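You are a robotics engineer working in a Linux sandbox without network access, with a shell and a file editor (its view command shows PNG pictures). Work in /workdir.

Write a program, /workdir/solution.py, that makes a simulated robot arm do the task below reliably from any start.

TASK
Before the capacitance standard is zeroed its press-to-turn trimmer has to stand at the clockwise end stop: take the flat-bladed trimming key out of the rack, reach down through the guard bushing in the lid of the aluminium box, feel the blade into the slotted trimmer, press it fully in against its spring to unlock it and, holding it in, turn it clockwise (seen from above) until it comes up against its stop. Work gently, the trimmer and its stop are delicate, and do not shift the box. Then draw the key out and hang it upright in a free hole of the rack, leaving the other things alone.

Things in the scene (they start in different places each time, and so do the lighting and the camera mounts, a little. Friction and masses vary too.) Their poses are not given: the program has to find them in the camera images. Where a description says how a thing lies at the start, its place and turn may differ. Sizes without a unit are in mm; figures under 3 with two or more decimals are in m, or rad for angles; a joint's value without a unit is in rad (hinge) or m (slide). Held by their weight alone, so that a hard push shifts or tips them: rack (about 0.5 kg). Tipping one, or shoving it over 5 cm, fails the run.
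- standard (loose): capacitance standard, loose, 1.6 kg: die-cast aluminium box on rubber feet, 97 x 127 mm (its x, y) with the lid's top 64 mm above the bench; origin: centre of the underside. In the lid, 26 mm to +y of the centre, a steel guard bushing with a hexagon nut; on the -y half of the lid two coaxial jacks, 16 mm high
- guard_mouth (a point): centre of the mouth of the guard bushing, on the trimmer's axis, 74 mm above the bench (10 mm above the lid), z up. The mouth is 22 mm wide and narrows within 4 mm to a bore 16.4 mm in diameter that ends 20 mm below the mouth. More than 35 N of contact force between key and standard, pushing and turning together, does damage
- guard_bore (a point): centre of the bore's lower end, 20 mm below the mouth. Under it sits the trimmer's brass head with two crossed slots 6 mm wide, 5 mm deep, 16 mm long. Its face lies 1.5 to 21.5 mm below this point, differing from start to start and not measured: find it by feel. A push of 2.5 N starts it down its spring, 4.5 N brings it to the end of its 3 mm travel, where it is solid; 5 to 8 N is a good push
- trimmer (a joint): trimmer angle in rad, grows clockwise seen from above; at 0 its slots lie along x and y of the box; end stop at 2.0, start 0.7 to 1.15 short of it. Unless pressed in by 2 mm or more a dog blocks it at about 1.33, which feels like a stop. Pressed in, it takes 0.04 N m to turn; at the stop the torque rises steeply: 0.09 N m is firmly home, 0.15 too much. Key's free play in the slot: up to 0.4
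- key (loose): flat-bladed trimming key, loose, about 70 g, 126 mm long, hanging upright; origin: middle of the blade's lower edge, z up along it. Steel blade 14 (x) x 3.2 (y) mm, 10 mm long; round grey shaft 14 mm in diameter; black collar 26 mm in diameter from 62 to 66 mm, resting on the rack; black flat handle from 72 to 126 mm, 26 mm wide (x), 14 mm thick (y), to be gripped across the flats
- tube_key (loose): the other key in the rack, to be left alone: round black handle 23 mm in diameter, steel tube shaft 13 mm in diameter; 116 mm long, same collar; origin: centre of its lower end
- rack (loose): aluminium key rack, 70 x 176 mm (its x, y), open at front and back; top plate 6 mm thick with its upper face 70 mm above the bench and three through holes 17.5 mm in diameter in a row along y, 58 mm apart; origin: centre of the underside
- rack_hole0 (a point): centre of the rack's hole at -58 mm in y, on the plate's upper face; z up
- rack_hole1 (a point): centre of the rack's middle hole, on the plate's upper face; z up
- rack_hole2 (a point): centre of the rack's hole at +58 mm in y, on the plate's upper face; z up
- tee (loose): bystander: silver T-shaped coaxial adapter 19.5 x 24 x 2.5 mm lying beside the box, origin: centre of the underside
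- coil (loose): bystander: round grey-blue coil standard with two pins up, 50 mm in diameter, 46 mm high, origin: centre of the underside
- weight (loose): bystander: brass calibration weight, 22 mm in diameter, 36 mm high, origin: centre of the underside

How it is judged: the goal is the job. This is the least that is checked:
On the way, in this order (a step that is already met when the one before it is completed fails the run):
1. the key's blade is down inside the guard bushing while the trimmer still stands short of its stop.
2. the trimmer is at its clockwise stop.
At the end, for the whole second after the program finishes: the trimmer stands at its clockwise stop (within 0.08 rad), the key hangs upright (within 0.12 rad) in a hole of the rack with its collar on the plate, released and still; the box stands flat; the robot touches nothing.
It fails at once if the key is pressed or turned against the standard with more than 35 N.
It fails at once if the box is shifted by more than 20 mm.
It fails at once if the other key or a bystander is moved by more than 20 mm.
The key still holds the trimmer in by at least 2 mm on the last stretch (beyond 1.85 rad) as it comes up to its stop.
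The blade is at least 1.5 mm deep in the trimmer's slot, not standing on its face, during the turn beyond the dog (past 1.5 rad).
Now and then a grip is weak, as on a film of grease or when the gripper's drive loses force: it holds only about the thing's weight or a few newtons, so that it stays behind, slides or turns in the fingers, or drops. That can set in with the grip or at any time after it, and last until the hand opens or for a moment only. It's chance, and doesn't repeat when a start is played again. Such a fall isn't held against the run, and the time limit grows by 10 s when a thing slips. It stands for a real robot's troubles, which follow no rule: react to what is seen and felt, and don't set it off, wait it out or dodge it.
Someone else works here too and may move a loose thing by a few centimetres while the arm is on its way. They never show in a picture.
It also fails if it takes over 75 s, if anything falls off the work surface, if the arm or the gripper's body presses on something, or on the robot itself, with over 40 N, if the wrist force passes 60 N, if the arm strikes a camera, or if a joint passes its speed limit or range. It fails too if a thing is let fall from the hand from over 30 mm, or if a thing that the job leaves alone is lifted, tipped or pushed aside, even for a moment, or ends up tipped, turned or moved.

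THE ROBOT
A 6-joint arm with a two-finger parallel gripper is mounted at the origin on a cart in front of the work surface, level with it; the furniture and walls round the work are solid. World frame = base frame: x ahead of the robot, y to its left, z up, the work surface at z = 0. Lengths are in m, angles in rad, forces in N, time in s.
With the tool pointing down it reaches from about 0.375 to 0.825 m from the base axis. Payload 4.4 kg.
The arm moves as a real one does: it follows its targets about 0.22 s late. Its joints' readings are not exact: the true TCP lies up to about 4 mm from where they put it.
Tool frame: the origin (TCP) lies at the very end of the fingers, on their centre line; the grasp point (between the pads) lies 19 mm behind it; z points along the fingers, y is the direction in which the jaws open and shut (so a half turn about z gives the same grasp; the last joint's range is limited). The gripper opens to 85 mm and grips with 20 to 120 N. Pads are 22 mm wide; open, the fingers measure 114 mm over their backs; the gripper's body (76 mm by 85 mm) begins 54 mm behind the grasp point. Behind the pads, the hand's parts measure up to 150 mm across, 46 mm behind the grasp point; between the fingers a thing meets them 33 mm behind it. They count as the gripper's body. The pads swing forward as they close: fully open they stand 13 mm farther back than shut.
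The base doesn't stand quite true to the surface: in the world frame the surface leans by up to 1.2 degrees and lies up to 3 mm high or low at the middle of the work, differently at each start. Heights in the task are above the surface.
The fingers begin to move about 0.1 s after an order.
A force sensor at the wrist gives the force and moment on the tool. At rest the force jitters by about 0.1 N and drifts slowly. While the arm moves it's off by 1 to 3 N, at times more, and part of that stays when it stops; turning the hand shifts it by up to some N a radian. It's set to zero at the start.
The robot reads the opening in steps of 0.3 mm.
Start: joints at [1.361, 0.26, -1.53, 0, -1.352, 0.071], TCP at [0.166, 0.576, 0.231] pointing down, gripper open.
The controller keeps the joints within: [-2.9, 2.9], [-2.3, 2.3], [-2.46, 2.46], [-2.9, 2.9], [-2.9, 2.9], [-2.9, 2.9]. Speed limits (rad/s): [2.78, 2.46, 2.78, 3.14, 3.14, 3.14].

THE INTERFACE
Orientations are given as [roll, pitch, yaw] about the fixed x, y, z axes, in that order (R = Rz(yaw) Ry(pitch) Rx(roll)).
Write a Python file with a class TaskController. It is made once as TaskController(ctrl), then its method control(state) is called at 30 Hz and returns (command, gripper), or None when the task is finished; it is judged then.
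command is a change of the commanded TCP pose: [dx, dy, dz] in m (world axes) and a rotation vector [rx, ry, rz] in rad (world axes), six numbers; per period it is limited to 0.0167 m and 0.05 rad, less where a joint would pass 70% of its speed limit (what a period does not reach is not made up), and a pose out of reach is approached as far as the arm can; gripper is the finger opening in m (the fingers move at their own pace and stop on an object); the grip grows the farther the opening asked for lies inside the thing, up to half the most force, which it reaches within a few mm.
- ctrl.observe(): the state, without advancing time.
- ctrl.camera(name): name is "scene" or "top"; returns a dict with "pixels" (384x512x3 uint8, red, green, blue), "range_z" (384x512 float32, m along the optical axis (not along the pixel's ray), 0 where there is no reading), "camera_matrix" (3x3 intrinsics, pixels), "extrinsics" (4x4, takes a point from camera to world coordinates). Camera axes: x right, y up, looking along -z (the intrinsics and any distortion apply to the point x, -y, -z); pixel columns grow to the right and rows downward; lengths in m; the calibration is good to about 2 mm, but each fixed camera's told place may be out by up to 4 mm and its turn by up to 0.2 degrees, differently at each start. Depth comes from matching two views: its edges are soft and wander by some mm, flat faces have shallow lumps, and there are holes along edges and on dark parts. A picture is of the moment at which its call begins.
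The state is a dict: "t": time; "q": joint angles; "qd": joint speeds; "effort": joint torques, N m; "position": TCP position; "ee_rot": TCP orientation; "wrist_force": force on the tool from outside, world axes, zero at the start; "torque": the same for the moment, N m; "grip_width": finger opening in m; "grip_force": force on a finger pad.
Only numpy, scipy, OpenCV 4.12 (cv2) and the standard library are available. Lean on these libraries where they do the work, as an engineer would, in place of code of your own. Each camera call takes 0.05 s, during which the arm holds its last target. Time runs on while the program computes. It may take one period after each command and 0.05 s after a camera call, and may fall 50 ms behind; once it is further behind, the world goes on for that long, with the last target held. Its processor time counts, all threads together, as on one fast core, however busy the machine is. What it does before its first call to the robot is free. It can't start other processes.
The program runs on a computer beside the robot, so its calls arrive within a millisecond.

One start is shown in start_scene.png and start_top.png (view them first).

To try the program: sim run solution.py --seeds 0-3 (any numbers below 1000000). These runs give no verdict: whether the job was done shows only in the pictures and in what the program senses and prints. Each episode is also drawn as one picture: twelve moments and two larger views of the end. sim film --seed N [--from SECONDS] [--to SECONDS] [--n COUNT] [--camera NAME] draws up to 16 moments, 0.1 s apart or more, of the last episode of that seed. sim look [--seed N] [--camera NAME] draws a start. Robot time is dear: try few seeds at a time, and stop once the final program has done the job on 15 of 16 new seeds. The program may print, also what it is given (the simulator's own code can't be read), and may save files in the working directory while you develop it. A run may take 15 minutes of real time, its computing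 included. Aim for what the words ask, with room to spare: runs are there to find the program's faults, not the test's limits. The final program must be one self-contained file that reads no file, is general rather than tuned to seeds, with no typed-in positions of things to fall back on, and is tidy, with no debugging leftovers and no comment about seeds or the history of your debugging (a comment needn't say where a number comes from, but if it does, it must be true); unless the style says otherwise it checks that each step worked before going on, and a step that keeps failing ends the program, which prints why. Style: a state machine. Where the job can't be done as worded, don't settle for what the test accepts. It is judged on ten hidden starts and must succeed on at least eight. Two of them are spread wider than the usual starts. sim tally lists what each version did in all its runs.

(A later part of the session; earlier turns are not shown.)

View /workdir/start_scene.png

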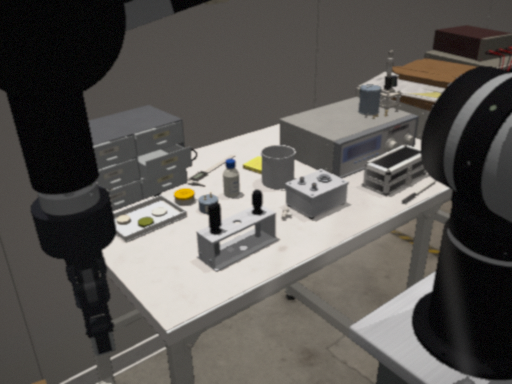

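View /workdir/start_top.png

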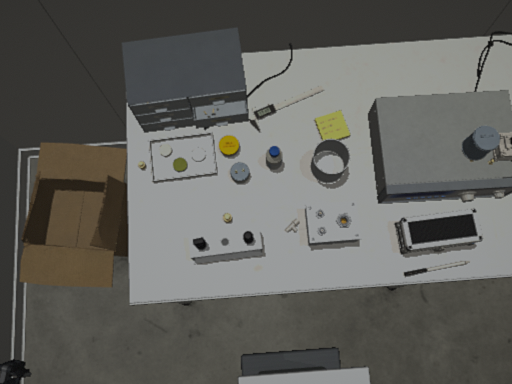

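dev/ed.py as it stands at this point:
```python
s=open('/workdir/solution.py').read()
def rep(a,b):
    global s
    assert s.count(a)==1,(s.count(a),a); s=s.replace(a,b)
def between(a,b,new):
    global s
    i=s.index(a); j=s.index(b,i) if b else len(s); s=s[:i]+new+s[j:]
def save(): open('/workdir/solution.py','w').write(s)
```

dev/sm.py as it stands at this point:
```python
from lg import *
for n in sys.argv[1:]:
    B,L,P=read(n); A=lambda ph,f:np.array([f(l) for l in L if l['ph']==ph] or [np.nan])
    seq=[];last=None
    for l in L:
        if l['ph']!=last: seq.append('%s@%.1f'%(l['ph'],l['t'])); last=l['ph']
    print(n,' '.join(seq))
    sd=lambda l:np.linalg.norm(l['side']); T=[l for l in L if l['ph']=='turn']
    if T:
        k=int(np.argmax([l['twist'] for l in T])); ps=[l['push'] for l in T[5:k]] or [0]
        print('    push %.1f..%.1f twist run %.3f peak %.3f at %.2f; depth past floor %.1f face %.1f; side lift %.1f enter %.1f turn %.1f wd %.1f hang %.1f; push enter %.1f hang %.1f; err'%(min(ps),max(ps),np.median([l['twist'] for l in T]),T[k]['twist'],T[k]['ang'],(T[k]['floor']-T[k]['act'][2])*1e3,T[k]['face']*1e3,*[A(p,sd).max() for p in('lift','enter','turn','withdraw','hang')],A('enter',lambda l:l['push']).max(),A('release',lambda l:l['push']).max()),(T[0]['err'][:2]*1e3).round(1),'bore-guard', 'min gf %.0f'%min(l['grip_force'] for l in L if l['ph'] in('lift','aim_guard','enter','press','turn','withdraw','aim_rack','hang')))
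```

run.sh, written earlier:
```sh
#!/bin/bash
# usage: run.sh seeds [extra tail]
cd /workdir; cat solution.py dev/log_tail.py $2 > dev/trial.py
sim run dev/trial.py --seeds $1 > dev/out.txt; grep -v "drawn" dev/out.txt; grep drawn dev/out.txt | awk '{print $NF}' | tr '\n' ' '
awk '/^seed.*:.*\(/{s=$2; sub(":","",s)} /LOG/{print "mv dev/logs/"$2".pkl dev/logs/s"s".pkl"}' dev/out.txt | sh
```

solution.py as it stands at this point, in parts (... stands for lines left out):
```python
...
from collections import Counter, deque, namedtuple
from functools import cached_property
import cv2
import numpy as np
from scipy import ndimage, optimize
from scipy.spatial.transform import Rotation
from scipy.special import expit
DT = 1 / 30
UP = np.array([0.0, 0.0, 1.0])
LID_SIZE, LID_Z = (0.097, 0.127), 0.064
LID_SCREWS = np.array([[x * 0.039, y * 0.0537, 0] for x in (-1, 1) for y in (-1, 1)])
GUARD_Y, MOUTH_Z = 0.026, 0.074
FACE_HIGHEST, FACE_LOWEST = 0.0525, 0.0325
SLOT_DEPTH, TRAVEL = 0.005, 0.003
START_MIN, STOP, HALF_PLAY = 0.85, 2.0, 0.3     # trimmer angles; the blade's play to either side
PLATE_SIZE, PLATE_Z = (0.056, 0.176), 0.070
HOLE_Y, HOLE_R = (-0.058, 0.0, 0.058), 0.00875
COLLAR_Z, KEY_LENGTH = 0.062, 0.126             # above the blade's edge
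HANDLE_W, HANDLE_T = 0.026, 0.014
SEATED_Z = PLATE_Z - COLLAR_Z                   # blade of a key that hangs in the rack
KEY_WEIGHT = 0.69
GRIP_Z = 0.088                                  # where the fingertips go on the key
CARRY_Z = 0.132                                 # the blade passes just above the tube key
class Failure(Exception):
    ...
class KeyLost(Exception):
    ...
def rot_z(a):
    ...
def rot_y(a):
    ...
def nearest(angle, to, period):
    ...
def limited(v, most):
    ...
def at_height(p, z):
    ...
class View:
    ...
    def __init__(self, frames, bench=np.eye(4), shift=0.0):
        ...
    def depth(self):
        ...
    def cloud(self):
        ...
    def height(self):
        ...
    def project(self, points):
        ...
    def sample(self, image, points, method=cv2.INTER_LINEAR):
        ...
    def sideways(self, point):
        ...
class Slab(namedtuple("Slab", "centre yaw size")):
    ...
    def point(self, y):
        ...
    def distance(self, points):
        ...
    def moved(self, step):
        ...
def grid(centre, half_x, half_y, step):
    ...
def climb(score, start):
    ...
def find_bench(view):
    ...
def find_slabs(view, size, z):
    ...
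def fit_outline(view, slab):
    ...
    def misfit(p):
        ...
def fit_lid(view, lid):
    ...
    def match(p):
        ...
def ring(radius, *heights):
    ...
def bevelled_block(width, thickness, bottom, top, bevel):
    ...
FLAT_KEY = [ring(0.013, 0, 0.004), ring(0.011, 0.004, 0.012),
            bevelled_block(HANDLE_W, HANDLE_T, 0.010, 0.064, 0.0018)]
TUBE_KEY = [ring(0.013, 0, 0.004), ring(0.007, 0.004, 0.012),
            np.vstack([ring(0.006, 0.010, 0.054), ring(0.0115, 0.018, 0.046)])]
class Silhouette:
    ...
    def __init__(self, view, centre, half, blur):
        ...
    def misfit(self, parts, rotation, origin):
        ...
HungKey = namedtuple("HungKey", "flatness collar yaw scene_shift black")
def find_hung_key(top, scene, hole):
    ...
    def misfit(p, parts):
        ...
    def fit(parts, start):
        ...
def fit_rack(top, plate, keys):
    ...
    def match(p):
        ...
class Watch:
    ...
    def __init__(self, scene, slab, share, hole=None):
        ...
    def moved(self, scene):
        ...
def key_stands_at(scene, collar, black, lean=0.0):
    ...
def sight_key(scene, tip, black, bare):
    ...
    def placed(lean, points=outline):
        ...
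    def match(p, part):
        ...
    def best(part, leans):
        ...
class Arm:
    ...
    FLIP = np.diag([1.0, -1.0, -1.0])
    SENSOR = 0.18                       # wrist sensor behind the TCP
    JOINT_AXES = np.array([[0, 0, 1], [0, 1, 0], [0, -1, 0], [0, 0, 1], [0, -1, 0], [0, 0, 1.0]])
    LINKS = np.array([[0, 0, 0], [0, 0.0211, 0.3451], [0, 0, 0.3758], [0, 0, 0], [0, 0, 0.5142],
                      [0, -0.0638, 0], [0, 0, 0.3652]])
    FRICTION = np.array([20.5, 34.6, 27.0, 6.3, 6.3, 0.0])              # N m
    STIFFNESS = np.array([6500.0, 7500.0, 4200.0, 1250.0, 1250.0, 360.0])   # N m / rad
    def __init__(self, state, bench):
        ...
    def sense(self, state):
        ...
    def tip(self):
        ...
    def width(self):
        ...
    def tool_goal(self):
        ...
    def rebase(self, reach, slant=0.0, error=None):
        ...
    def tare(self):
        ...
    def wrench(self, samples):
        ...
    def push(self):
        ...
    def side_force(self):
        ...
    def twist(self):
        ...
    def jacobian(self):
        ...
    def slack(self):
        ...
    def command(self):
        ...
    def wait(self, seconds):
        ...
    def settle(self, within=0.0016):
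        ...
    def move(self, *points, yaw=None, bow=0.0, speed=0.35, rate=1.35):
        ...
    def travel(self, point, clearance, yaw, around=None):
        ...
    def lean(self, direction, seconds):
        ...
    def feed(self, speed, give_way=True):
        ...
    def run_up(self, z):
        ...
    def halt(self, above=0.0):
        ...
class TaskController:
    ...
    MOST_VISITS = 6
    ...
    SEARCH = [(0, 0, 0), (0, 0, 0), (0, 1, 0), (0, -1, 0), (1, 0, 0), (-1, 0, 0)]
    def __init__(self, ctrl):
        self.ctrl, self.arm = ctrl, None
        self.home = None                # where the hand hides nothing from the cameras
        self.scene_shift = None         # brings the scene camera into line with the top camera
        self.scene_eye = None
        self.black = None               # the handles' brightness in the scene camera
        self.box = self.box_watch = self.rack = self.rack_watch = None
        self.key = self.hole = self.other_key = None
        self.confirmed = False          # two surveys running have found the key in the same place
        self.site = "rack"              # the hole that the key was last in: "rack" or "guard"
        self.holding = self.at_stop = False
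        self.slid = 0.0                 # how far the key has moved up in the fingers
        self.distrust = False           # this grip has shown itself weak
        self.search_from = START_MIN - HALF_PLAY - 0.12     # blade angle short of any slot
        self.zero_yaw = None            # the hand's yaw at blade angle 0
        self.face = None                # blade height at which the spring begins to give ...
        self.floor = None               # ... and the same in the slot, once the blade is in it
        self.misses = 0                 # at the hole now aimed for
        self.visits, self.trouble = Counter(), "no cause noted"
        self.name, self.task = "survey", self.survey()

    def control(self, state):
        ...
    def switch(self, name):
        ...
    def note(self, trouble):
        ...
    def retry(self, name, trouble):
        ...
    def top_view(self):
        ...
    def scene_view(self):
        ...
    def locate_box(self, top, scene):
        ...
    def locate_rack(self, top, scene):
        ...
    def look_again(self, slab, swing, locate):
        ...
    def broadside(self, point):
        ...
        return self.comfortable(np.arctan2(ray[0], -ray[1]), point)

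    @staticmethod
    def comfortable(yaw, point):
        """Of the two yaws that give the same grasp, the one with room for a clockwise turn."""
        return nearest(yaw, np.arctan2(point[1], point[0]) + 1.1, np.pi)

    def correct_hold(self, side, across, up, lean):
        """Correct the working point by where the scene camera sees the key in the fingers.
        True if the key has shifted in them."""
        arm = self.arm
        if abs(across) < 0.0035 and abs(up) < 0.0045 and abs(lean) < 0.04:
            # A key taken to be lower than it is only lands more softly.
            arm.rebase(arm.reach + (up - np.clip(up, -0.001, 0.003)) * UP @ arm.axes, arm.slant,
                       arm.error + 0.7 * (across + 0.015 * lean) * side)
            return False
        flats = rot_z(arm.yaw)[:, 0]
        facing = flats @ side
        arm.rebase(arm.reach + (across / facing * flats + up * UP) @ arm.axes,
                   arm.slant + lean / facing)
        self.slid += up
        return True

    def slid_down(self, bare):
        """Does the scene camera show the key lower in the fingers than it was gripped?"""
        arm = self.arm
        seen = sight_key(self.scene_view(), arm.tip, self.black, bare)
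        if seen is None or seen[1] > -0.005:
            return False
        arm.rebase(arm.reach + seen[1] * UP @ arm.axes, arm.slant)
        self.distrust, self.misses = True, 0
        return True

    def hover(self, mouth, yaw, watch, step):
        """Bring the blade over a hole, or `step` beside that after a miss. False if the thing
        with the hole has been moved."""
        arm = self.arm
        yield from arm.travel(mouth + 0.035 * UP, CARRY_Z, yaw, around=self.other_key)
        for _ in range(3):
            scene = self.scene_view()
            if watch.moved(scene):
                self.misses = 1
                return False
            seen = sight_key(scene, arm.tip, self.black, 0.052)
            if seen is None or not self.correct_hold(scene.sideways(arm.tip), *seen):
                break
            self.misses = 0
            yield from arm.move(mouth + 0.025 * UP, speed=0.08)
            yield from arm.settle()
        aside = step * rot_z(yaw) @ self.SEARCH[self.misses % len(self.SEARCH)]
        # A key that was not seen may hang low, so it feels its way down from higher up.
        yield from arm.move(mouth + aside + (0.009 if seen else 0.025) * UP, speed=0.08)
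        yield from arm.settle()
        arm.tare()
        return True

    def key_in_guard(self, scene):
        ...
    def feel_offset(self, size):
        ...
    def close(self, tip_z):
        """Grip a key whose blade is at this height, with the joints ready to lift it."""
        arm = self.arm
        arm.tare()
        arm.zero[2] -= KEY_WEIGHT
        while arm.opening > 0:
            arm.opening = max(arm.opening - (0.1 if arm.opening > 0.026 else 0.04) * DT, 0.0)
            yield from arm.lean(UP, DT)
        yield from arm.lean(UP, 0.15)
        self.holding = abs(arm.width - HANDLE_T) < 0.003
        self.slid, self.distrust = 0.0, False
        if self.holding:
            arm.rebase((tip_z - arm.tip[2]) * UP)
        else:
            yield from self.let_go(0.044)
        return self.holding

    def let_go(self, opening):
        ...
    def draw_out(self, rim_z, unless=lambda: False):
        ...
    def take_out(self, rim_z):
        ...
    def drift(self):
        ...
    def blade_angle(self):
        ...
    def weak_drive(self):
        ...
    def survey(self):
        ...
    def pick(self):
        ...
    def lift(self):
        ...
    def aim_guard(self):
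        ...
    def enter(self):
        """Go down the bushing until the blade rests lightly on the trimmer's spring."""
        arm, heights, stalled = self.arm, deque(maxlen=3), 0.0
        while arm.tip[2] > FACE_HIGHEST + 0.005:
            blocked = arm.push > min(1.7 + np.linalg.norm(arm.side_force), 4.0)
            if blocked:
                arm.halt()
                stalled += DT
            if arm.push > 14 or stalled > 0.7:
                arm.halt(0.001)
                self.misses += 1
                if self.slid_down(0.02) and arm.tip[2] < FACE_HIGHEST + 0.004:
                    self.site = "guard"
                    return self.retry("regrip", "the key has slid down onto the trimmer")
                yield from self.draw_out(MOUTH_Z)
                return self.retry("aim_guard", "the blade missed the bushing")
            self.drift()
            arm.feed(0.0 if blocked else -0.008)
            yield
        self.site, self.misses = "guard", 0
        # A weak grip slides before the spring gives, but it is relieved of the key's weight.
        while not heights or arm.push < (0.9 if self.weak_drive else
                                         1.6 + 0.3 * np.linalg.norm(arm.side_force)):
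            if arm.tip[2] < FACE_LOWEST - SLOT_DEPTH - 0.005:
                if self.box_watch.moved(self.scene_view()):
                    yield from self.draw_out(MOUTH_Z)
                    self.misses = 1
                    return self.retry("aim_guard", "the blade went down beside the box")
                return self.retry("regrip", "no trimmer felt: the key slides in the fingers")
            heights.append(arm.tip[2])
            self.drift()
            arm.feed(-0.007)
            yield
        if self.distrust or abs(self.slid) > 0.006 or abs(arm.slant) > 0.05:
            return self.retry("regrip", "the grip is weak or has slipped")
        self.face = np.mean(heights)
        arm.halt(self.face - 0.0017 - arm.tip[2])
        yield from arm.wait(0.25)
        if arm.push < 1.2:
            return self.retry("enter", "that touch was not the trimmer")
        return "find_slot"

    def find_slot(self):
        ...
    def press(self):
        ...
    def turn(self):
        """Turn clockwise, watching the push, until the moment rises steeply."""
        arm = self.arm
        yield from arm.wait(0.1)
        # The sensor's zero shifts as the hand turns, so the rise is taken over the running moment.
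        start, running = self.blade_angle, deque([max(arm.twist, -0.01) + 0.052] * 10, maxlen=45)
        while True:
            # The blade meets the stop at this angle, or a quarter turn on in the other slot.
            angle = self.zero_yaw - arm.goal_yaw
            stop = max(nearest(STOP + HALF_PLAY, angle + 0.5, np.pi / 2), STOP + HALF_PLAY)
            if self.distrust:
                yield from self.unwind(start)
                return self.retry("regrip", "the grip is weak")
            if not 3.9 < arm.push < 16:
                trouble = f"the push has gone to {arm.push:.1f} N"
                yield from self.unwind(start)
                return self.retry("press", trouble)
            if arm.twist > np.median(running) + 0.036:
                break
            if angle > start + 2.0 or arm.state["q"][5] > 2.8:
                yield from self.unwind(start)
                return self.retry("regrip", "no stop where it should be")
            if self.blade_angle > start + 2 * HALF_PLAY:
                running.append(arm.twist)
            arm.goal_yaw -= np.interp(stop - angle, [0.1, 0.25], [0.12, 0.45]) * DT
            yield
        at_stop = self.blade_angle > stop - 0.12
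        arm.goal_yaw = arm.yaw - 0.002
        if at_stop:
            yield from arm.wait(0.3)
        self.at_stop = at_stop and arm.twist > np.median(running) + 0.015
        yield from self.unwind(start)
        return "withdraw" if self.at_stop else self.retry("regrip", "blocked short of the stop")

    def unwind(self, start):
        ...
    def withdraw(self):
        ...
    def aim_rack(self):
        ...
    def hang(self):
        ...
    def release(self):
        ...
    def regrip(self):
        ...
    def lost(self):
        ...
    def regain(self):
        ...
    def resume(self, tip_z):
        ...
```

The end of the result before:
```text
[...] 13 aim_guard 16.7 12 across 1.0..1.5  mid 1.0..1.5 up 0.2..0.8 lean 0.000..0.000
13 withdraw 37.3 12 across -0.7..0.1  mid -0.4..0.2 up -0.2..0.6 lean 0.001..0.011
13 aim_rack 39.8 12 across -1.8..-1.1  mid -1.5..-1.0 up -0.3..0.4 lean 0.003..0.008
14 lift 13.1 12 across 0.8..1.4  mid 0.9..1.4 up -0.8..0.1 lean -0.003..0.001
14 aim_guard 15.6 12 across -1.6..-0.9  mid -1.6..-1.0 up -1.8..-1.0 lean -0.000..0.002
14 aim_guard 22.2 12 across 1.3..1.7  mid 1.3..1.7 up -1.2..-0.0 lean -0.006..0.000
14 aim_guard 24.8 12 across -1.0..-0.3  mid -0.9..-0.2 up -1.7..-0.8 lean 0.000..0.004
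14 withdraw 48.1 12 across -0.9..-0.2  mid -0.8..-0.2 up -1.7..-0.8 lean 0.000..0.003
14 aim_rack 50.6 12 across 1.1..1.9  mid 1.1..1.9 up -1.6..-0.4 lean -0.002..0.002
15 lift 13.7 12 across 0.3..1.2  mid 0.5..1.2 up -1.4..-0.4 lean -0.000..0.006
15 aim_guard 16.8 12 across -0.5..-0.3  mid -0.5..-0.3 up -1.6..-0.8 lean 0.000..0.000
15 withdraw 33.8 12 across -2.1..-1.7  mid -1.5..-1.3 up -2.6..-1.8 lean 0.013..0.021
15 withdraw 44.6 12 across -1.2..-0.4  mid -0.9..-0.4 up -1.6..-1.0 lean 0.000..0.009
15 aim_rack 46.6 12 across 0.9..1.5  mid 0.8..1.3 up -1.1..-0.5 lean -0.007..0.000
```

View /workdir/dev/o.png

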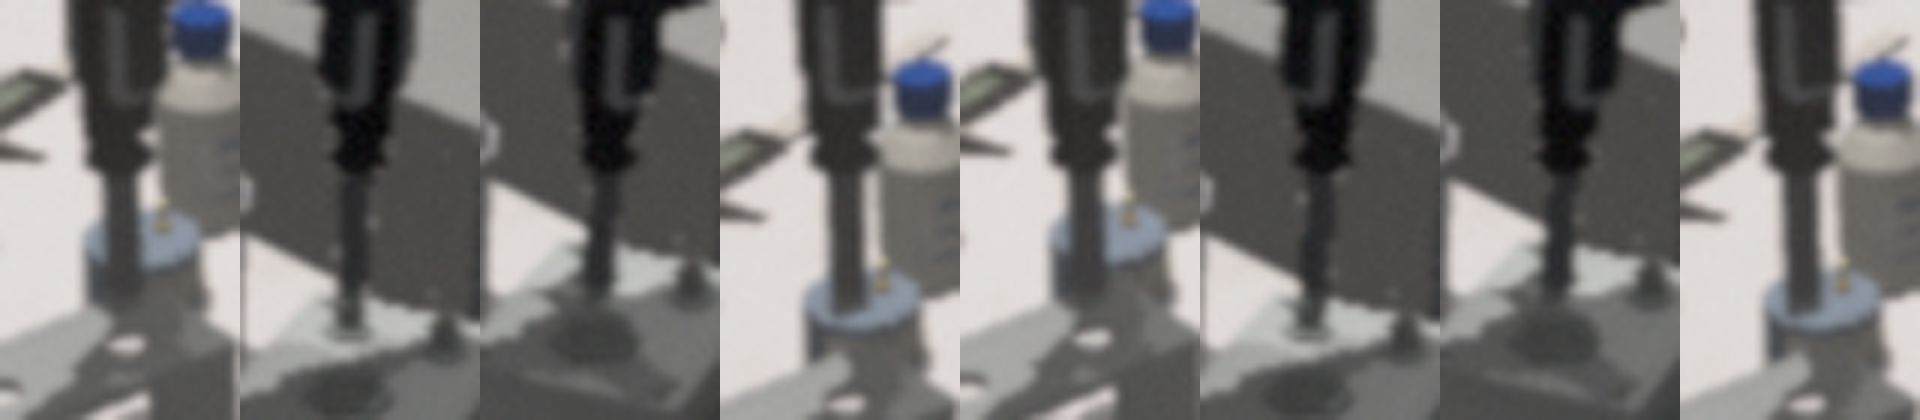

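```bash
cd /workdir/dev && cat > e25.py <<'EOF'
from ed import *
between('''    def correct_hold(self''','''    def slid_down''','''    def correct_hold(self, side, across, up, lean):
        """Correct the working point by where the scene camera sees the key in the fingers.
        True if the key has shifted in them."""
        arm, middle = self.arm, across + 0.03 * lean
        slid = abs(up) > 0.0045
        # The steps of a few pixels can pass for a lean, but a true swivel moves the shaft's middle.
        swivelled = abs(middle) > 0.004 and abs(lean) > 0.03 and middle * lean < 0
        if not slid:                    # a key taken to be lower than it is only lands more softly
            up -= np.clip(up, -0.001, 0.003)
        if swivelled:
            flats = rot_z(arm.yaw)[:, 0]
            facing = flats @ side
            arm.rebase(arm.reach + (across / facing * flats + up * UP) @ arm.axes,
                       arm.slant + lean / facing)
        else:
            arm.rebase(arm.reach + up * UP @ arm.axes, arm.slant,
                       arm.error + 0.7 * np.clip(middle, -0.005, 0.005) * side)
        self.distrust |= slid or swivelled
        return slid or swivelled

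''')
rep('''        self.slid = 0.0                 # how far the key has moved up in the fingers
        self.distrust = False           # this grip has shown itself weak
''','''        self.distrust = False           # this grip has been weak, or the key has shifted in it
''')
rep("        self.slid, self.distrust = 0.0, False\n","        self.distrust = False\n")
rep("        if self.distrust or abs(self.slid) > 0.006 or abs(arm.slant) > 0.05:\n","        if self.distrust:\n")
between('''            if self.distrust:
                yield from self.unwind(start)''','''            if arm.twist > np.median(running) + 0.036''','''            if self.distrust:
                yield from self.unwind(start)
                return self.retry("regrip", "the grip is weak")
            if np.hypot(arm.push, np.linalg.norm(arm.side_force)) > 18:
                yield from self.unwind(start)
                return self.retry("regrip", "the key binds")
            if arm.push < 3.9:
                yield from self.unwind(start)
                return self.retry("press", "the push has faded")
''')
save()
EOF
python3 e25.py; awk 'length>100{print FNR": "length}' ../solution.py; grep -n "self.slid\b" ../solution.py; sed -n '/def turn/,/def unwind/p' ../solution.py
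cat > f_S.py <<'EOF'
_sk2=sight_key; _n=[0]
def sight_key(*a,**k):
    r=_sk2(*a,**k); _n[0]+=1
    return (-0.0078,r[1],0.06) if _n[0]==2 else r
WEAK=None;OTHER=None
EOF
./run.sh 105 "dev/faults.py dev/f_S.py"; echo; cp logs/s105.pkl logs/sS.pkl; python3 sm.py S
```

```text
    def turn(self):
        """Turn clockwise, watching the push, until the moment rises steeply."""
        arm = self.arm
        yield from arm.wait(0.1)
        # The sensor's zero shifts as the hand turns, so the rise is taken over the running moment.
        start, running = self.blade_angle, deque([max(arm.twist, -0.01) + 0.052] * 10, maxlen=45)
        while True:
            # The blade meets the stop at this angle, or a quarter turn on in the other slot.
            angle = self.zero_yaw - arm.goal_yaw
            stop = max(nearest(STOP + HALF_PLAY, angle + 0.5, np.pi / 2), STOP + HALF_PLAY)
            if self.distrust:
                yield from self.unwind(start)
                return self.retry("regrip", "the grip is weak")
            if np.hypot(arm.push, np.linalg.norm(arm.side_force)) > 18:
                yield from self.unwind(start)
                return self.retry("regrip", "the key binds")
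            if arm.push < 3.9:
                yield from self.unwind(start)
                return self.retry("press", "the push has faded")
            if arm.twist > np.median(running) + 0.036:
                break
            if angle > start + 2.0 or arm.state["q"][5] > 2.8:
                yield from self.unwind(start)
                return self.retry("regrip", "no stop where it should be")
            if self.blade_angle > start + 2 * HALF_PLAY:
                running.append(arm.twist)
            arm.goal_yaw -= np.interp(stop - angle, [0.1, 0.25], [0.12, 0.45]) * DT
            yield
        at_stop = self.blade_angle > stop - 0.12
        arm.goal_yaw = arm.yaw - 0.002
        if at_stop:
            yield from arm.wait(0.3)
        self.at_stop = at_stop and arm.twist > np.median(running) + 0.015
        yield from self.unwind(start)
        return "withdraw" if self.at_stop else self.retry("regrip", "blocked short of the stop")

    def unwind(self, start):
seed 105: ran (51.11 s, 0.96 s of it while the program computed)
  peaks (forces smoothed over 0.04 s; joint_speed as a share of its limit): {'wrist_N': 19.55, 'joint_speed': 0.42}
  printed:
    LOG r81687
       sight -0.0 0.3 0.001
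       sight -2.3 -4.2 0.012
       sight 3.6 -2.7 -0.015
       sight 2.8 -0.5 -0.041
    21.3 s, enter: the blade missed the bushing
       sight 6.4 0.2 -0.100
       sight 2.5 -0.6 -0.083
    29.5 s, enter: the blade missed the bushing
       sight 3.3 -0.1 -0.078
       sight 8.6 -3.5 -0.227
    34.3 s, enter: the blade missed the bushing
       sight 3.7 -0.3 -0.099
       sight -1.0 -1.0 -0.001
    39.6 s, enter: the blade missed the bushing
       sight -2.4 0.5 -0.013
       sight 1.2 -1.1 -0.050
    44.7 s, enter: the blade missed the bushing
       sight 0.2 -0.0 -0.020
       sight 7.8 -0.4 -0.145
    49.8 s, enter: the blade missed the bushing
    Giving up in state 'enter': 'aim_guard' keeps failing (the blade missed the bushing).
1 run
/workdir/pics/film_66_105.png 
S pick@0.0 lift@11.4 aim_guard@13.4 enter@18.5 aim_guard@21.3 enter@26.9 aim_guard@29.5 enter@31.9 aim_guard@34.3 enter@36.7 aim_guard@39.6 enter@41.9 aim_guard@44.7 enter@47.1
```

```bash
cd /workdir/dev && cat > e26.py <<'EOF'
from ed import *
between('''    def correct_hold(self''','''    def slid_down''','''    def correct_hold(self, side, across, up, lean):
        """Correct the working point by where the scene camera sees the key in the fingers.
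        True if the key has shifted in them; a small offset is put down to the calibration."""
        arm, middle = self.arm, across + 0.03 * lean
        slid = abs(up) > 0.0045
        if not slid:                    # a key taken to be lower than it is only lands more softly
            up -= np.clip(up, -0.001, 0.003)
        # The steps of a few pixels can pass for a lean, but a true swivel moves the shaft's middle.
        least = 0.002 if self.misses or self.distrust else 0.004
        swivelled = abs(lean) > 0.03 and -np.sign(lean) * (middle + self.trim) > least
        trim = 0.0 if swivelled else self.trim + 0.7 * np.clip(middle, -0.005, 0.005)
        shift, slant = up * UP, arm.slant
        if swivelled:
            flats = rot_z(arm.yaw)[:, 0]
            shift += (across + self.trim) / (flats @ side) * flats
            slant += lean / (flats @ side)
        arm.rebase(arm.reach + shift @ arm.axes, slant, arm.error + (trim - self.trim) * side)
        self.trim = trim
        self.distrust |= slid or swivelled
        return slid or swivelled

''')
rep('''        self.misses = 0                 # at the hole now aimed for
''','''        self.misses = 0                 # at the hole now aimed for
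        self.trim = 0.0                 # sideways correction that sightings have made there
''')
rep('''        self.misses = 0
        if not self.distrust and not self.slid_down''','''        self.misses, self.trim = 0, 0.0
        if not self.distrust and not self.slid_down''')
save()
EOF
python3 e26.py; awk 'length>100{print FNR": "length}' ../solution.py; ./run.sh 105 "dev/faults.py dev/f_S.py"; echo; cp logs/s105.pkl logs/sS.pkl; python3 sm.py S
```

```text
seed 105: ran (52.79 s, 0.44 s of it while the program computed)
  peaks (forces smoothed over 0.04 s; joint_speed as a share of its limit): {'wrist_N': 9.55, 'joint_speed': 0.42}
  printed:
    LOG r81687
       sight -0.1 0.3 0.004
       sight -1.4 1.1 0.000
       sight 8.9 -0.1 -0.091
       sight 0.0 1.1 0.000
    24.7 s, enter: the grip is weak or has slipped
       sight 3.1 4.4 -0.102
       sight -2.3 -0.1 0.006
       sight -2.0 -0.5 -0.001
    Done: the trimmer is at its stop and the key hangs in the rack.
1 run
/workdir/pics/film_67_105.png 
S pick@0.0 lift@11.2 aim_guard@13.2 enter@19.6 regrip@24.7 enter@28.6 find_slot@29.9 press@30.9 turn@33.3 withdraw@39.0 aim_rack@41.1 hang@44.5 release@49.8 done@51.4
    push 6.6..9.3 twist run 0.073 peak 0.137 at 2.34; depth past floor 3.0 face 46.9; side lift 1.4 enter 1.7 turn 6.4 wd 1.9 hang 0.1; push enter 2.8 hang 10.9; err [1.6 8.1] bore-guard min gf 58
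```

```bash
cd /workdir && md5sum solution.py && sim run solution.py --seeds 200-203 | grep -v drawn
```

```text
bdeb76018921074e11a0246174c84034  solution.py
seed 200: ran (48.11 s, 0.47 s of it while the program computed)
  peaks (forces smoothed over 0.04 s; joint_speed as a share of its limit): {'wrist_N': 10.91, 'joint_speed': 0.42}
  printed:
    Done: the trimmer is at its stop and the key hangs in the rack.
seed 201: ran (47.58 s, 0.55 s of it while the program computed)
  peaks (forces smoothed over 0.04 s; joint_speed as a share of its limit): {'wrist_N': 9.6, 'joint_speed': 0.59}
  printed:
    Done: the trimmer is at its stop and the key hangs in the rack.
seed 202: ran (47.27 s, 0.5 s of it while the program computed)
  peaks (forces smoothed over 0.04 s; joint_speed as a share of its limit): {'wrist_N': 11.36, 'joint_speed': 0.5}
  printed:
    Done: the trimmer is at its stop and the key hangs in the rack.
seed 203: ran (45.28 s, 0.51 s of it while the program computed)
  peaks (forces smoothed over 0.04 s; joint_speed as a share of its limit): {'wrist_N': 10.23, 'joint_speed': 0.48}
  printed:
    Done: the trimmer is at its stop and the key hangs in the rack.
4 run
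```

```bash
cd /workdir && sim run solution.py --seeds 204-207 | grep -v drawn
```

```text
seed 204: ran (45.53 s, 0.8 s of it while the program computed)
  peaks (forces smoothed over 0.04 s; joint_speed as a share of its limit): {'wrist_N': 11.99, 'joint_speed': 0.52}
  printed:
    Done: the trimmer is at its stop and the key hangs in the rack.
seed 205: ran (52.81 s, 1.01 s of it while the program computed)
  peaks (forces smoothed over 0.04 s; joint_speed as a share of its limit): {'wrist_N': 12.24, 'joint_speed': 0.42}
  printed:
    14.0 s, lift: the grip is weak
    Done: the trimmer is at its stop and the key hangs in the rack.
seed 206: ran (47.38 s, 0.71 s of it while the program computed)
  peaks (forces smoothed over 0.04 s; joint_speed as a share of its limit): {'wrist_N': 12.25, 'joint_speed': 0.54}
  printed:
    Done: the trimmer is at its stop and the key hangs in the rack.
seed 207: ran (49.29 s, 1.02 s of it while the program computed)
  peaks (forces smoothed over 0.04 s; joint_speed as a share of its limit): {'wrist_N': 12.35, 'joint_speed': 0.43}
  printed:
    Done: the trimmer is at its stop and the key hangs in the rack.
4 run
```

```bash
cd /workdir && sim run solution.py --seeds 208-211 | grep -v drawn
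```

```text
seed 208: ran (47.87 s, 1.2 s of it while the program computed)
  peaks (forces smoothed over 0.04 s; joint_speed as a share of its limit): {'wrist_N': 10.26, 'joint_speed': 0.42}
  printed:
    Done: the trimmer is at its stop and the key hangs in the rack.
seed 209: ran (47.7 s, 1.33 s of it while the program computed)
  peaks (forces smoothed over 0.04 s; joint_speed as a share of its limit): {'wrist_N': 11.11, 'joint_speed': 0.51}
  printed:
    Done: the trimmer is at its stop and the key hangs in the rack.
seed 210: ran (49.6 s, 1.43 s of it while the program computed)
  peaks (forces smoothed over 0.04 s; joint_speed as a share of its limit): {'wrist_N': 11.19, 'joint_speed': 0.41}
  printed:
    Done: the trimmer is at its stop and the key hangs in the rack.
seed 211: ran (45.22 s, 1.28 s of it while the program computed)
  peaks (forces smoothed over 0.04 s; joint_speed as a share of its limit): {'wrist_N': 11.57, 'joint_speed': 0.42}
  printed:
    Done: the trimmer is at its stop and the key hangs in the rack.
4 run
```

```bash
cd /workdir && sim run solution.py --seeds 212-215
```

```text
seed 212: ran (46.58 s, 0.52 s of it while the program computed)
  peaks (forces smoothed over 0.04 s; joint_speed as a share of its limit): {'wrist_N': 11.89, 'joint_speed': 0.42}
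  printed:
    Done: the trimmer is at its stop and the key hangs in the rack.
seed 213: ran (47.53 s, 0.53 s of it while the program computed)
  peaks (forces smoothed over 0.04 s; joint_speed as a share of its limit): {'wrist_N': 10.53, 'joint_speed': 0.47}
  printed:
    Done: the trimmer is at its stop and the key hangs in the rack.
seed 214: ran (44.46 s, 0.49 s of it while the program computed)
  peaks (forces smoothed over 0.04 s; joint_speed as a share of its limit): {'wrist_N': 13.06, 'joint_speed': 0.44}
  printed:
    Done: the trimmer is at its stop and the key hangs in the rack.
seed 215: ran (47.58 s, 0.55 s of it while the program computed)
  peaks (forces smoothed over 0.04 s; joint_speed as a share of its limit): {'wrist_N': 10.94, 'joint_speed': 0.42}
  printed:
    Done: the trimmer is at its stop and the key hangs in the rack.
seed 212 drawn, picture: /workdir/pics/film_83_212.png
seed 213 drawn, picture: /workdir/pics/film_83_213.png
seed 214 drawn, picture: /workdir/pics/film_83_214.png
seed 215 drawn, picture: /workdir/pics/film_83_215.png
4 run
```

```bash
cd /workdir && python3 - <<'EOF'
import cv2,glob,numpy as np
T=[]
for s in range(200,216):
    im=cv2.imread(sorted(glob.glob(f'pics/film_*_{s}.png'))[-1])
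    end=im[675:,600:][110:370,90:470]; st=cv2.resize(im[:225,:300],None,fx=2,fy=2,interpolation=cv2.INTER_CUBIC)[110:370,90:470]
    t=np.hstack([st,end]).copy(); cv2.putText(t,f'{s} start | end',(5,18),0,.6,(0,255,255),2); T.append(t)
for k in range(2):
    cv2.imwrite(f'dev/ends{k}.png',np.vstack([np.hstack(T[8*k+i:8*k+i+2]) for i in range(0,8,2)]))
EOF
sim tally | tail -40; md5sum solution.py; grep -n -i "seed\|debug\|open(\|pickle\|TODO" solution.py; wc -l solution.py; sed -n 1,8p solution.py
```

View /workdir/dev/ends0.png

View /workdir/dev/ends1.png

```text
versions 1-16: 49 runs
version 17, dev/trial.py: 1 runs, on seeds 7; peak wrist force 32 N, highest fall 0 mm, largest shift of a thing to be left alone 1 mm
version 18, dev/trial.py: 1 runs, on seeds 14; peak wrist force 17 N, highest fall 0 mm, largest shift of a thing to be left alone 0 mm
version 19, dev/trial.py: 1 runs, on seeds 14; peak wrist force 12 N, highest fall 0 mm, largest shift of a thing to be left alone 0 mm
version 20, dev/trial.py: 1 runs, on seeds 6; peak wrist force 23 N, highest fall 0 mm, largest shift of a thing to be left alone 0 mm
version 21, dev/trial.py: 1 runs, on seeds 5; peak wrist force 10 N, highest fall 121 mm, largest shift of a thing to be left alone 0 mm
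version 22, dev/trial.py: 1 runs, on seeds 6; peak wrist force 9 N, highest fall 0 mm, largest shift of a thing to be left alone 0 mm
version 23, dev/trial.py: 5 runs, on seeds 100-103,105; peak wrist force 14 N, highest fall 0 mm, largest shift of a thing to be left alone 0 mm
version 24, solution.py: 4 runs, on seeds 104-107; peak wrist force 28 N, highest fall 0 mm, largest shift of a thing to be left alone 3 mm
version 25, dev/trial.py: 1 runs, on seeds 105; peak wrist force 11 N, highest fall 0 mm, largest shift of a thing to be left alone 0 mm
version 26, dev/trial.py: 1 runs, on seeds 105; peak wrist force 20 N, highest fall 0 mm, largest shift of a thing to be left alone 0 mm
version 27, dev/trial.py: 1 runs, on seeds 105; peak wrist force 10 N, highest fall 0 mm, largest shift of a thing to be left alone 1 mm
version 28, solution.py as it stands: 16 runs, on seeds 200-215; peak wrist force 13 N, highest fall 0 mm, largest shift of a thing to be left alone 2 mm
bdeb76018921074e11a0246174c84034  solution.py
1196 solution.py
"""Turn the press-to-turn trimmer of a capacitance standard to its clockwise stop.

survey -> pick -> lift -> aim_guard -> enter -> find_slot -> press -> turn -> withdraw
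       -> aim_rack -> hang -> release, with regrip, lost and regain for a key that slips.

Positions are in the bench frame: the world frame levelled to the bench as the top camera sees it.
"""
from collections import Counter, deque, namedtuple
```

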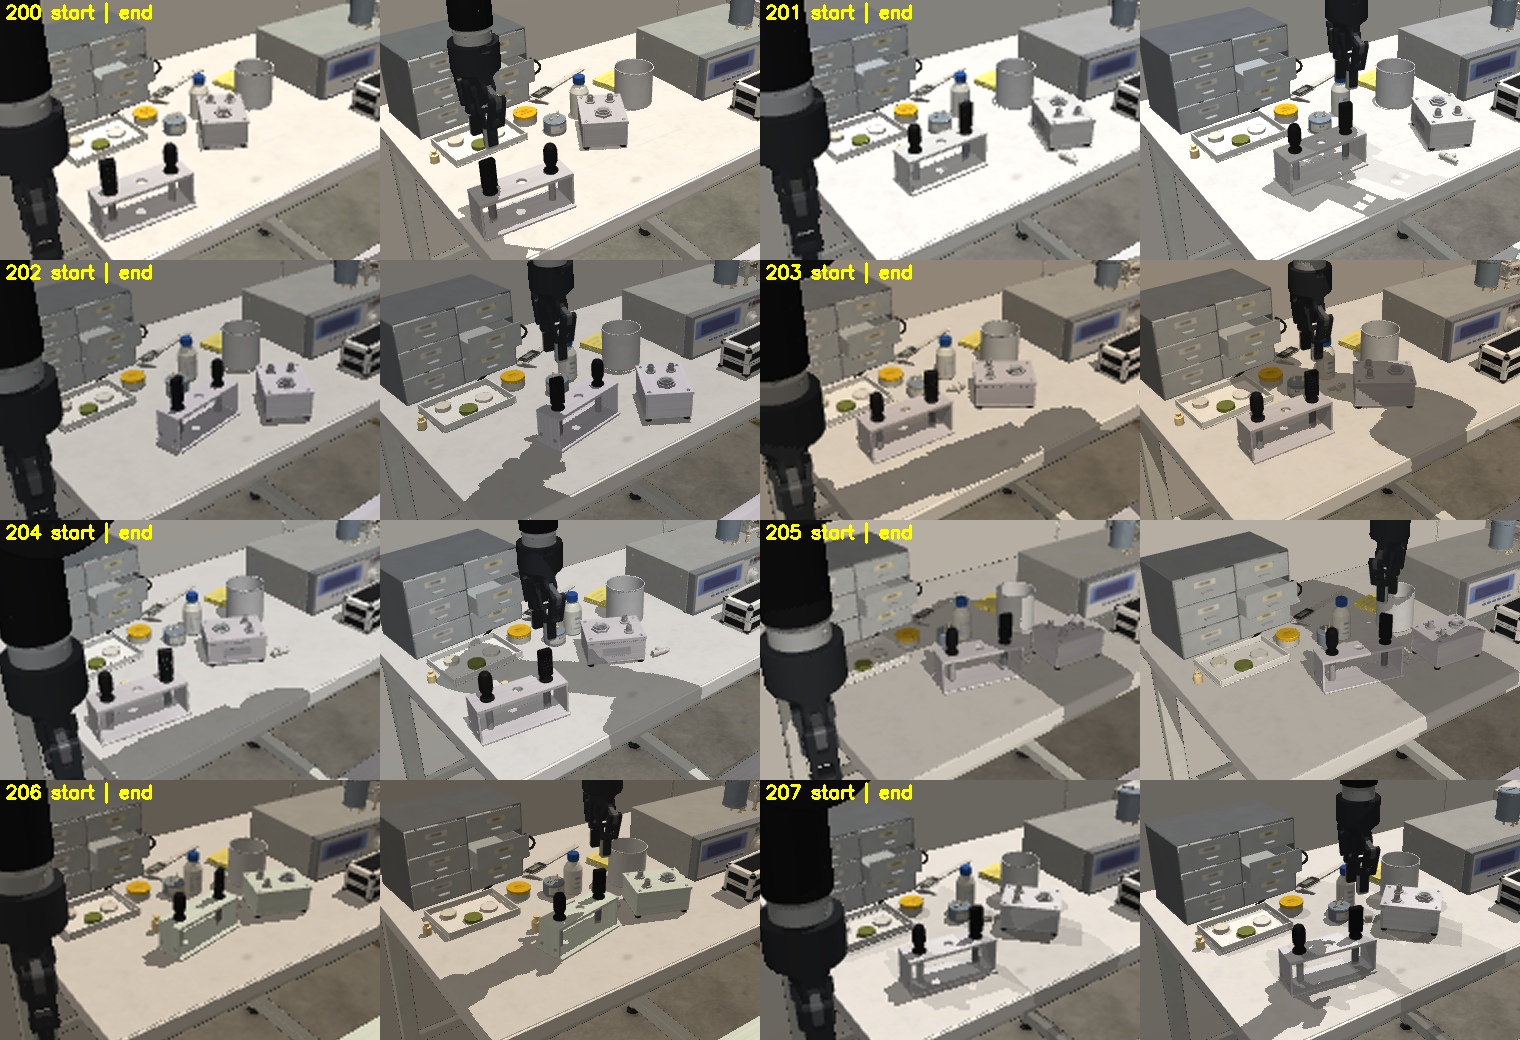

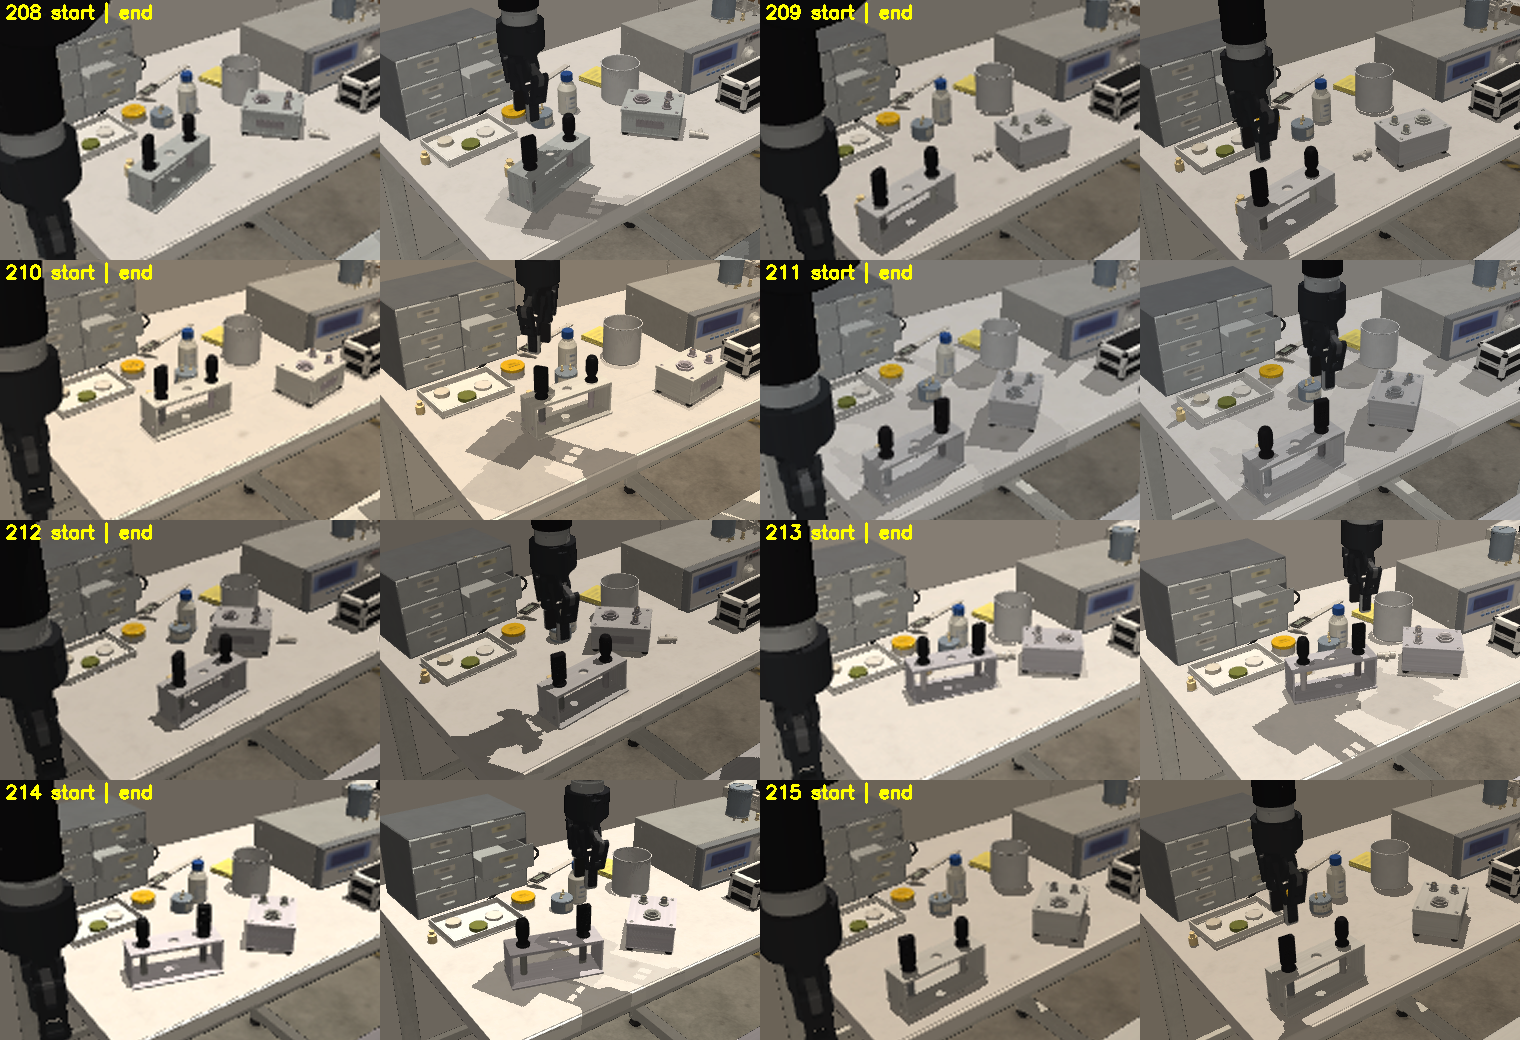

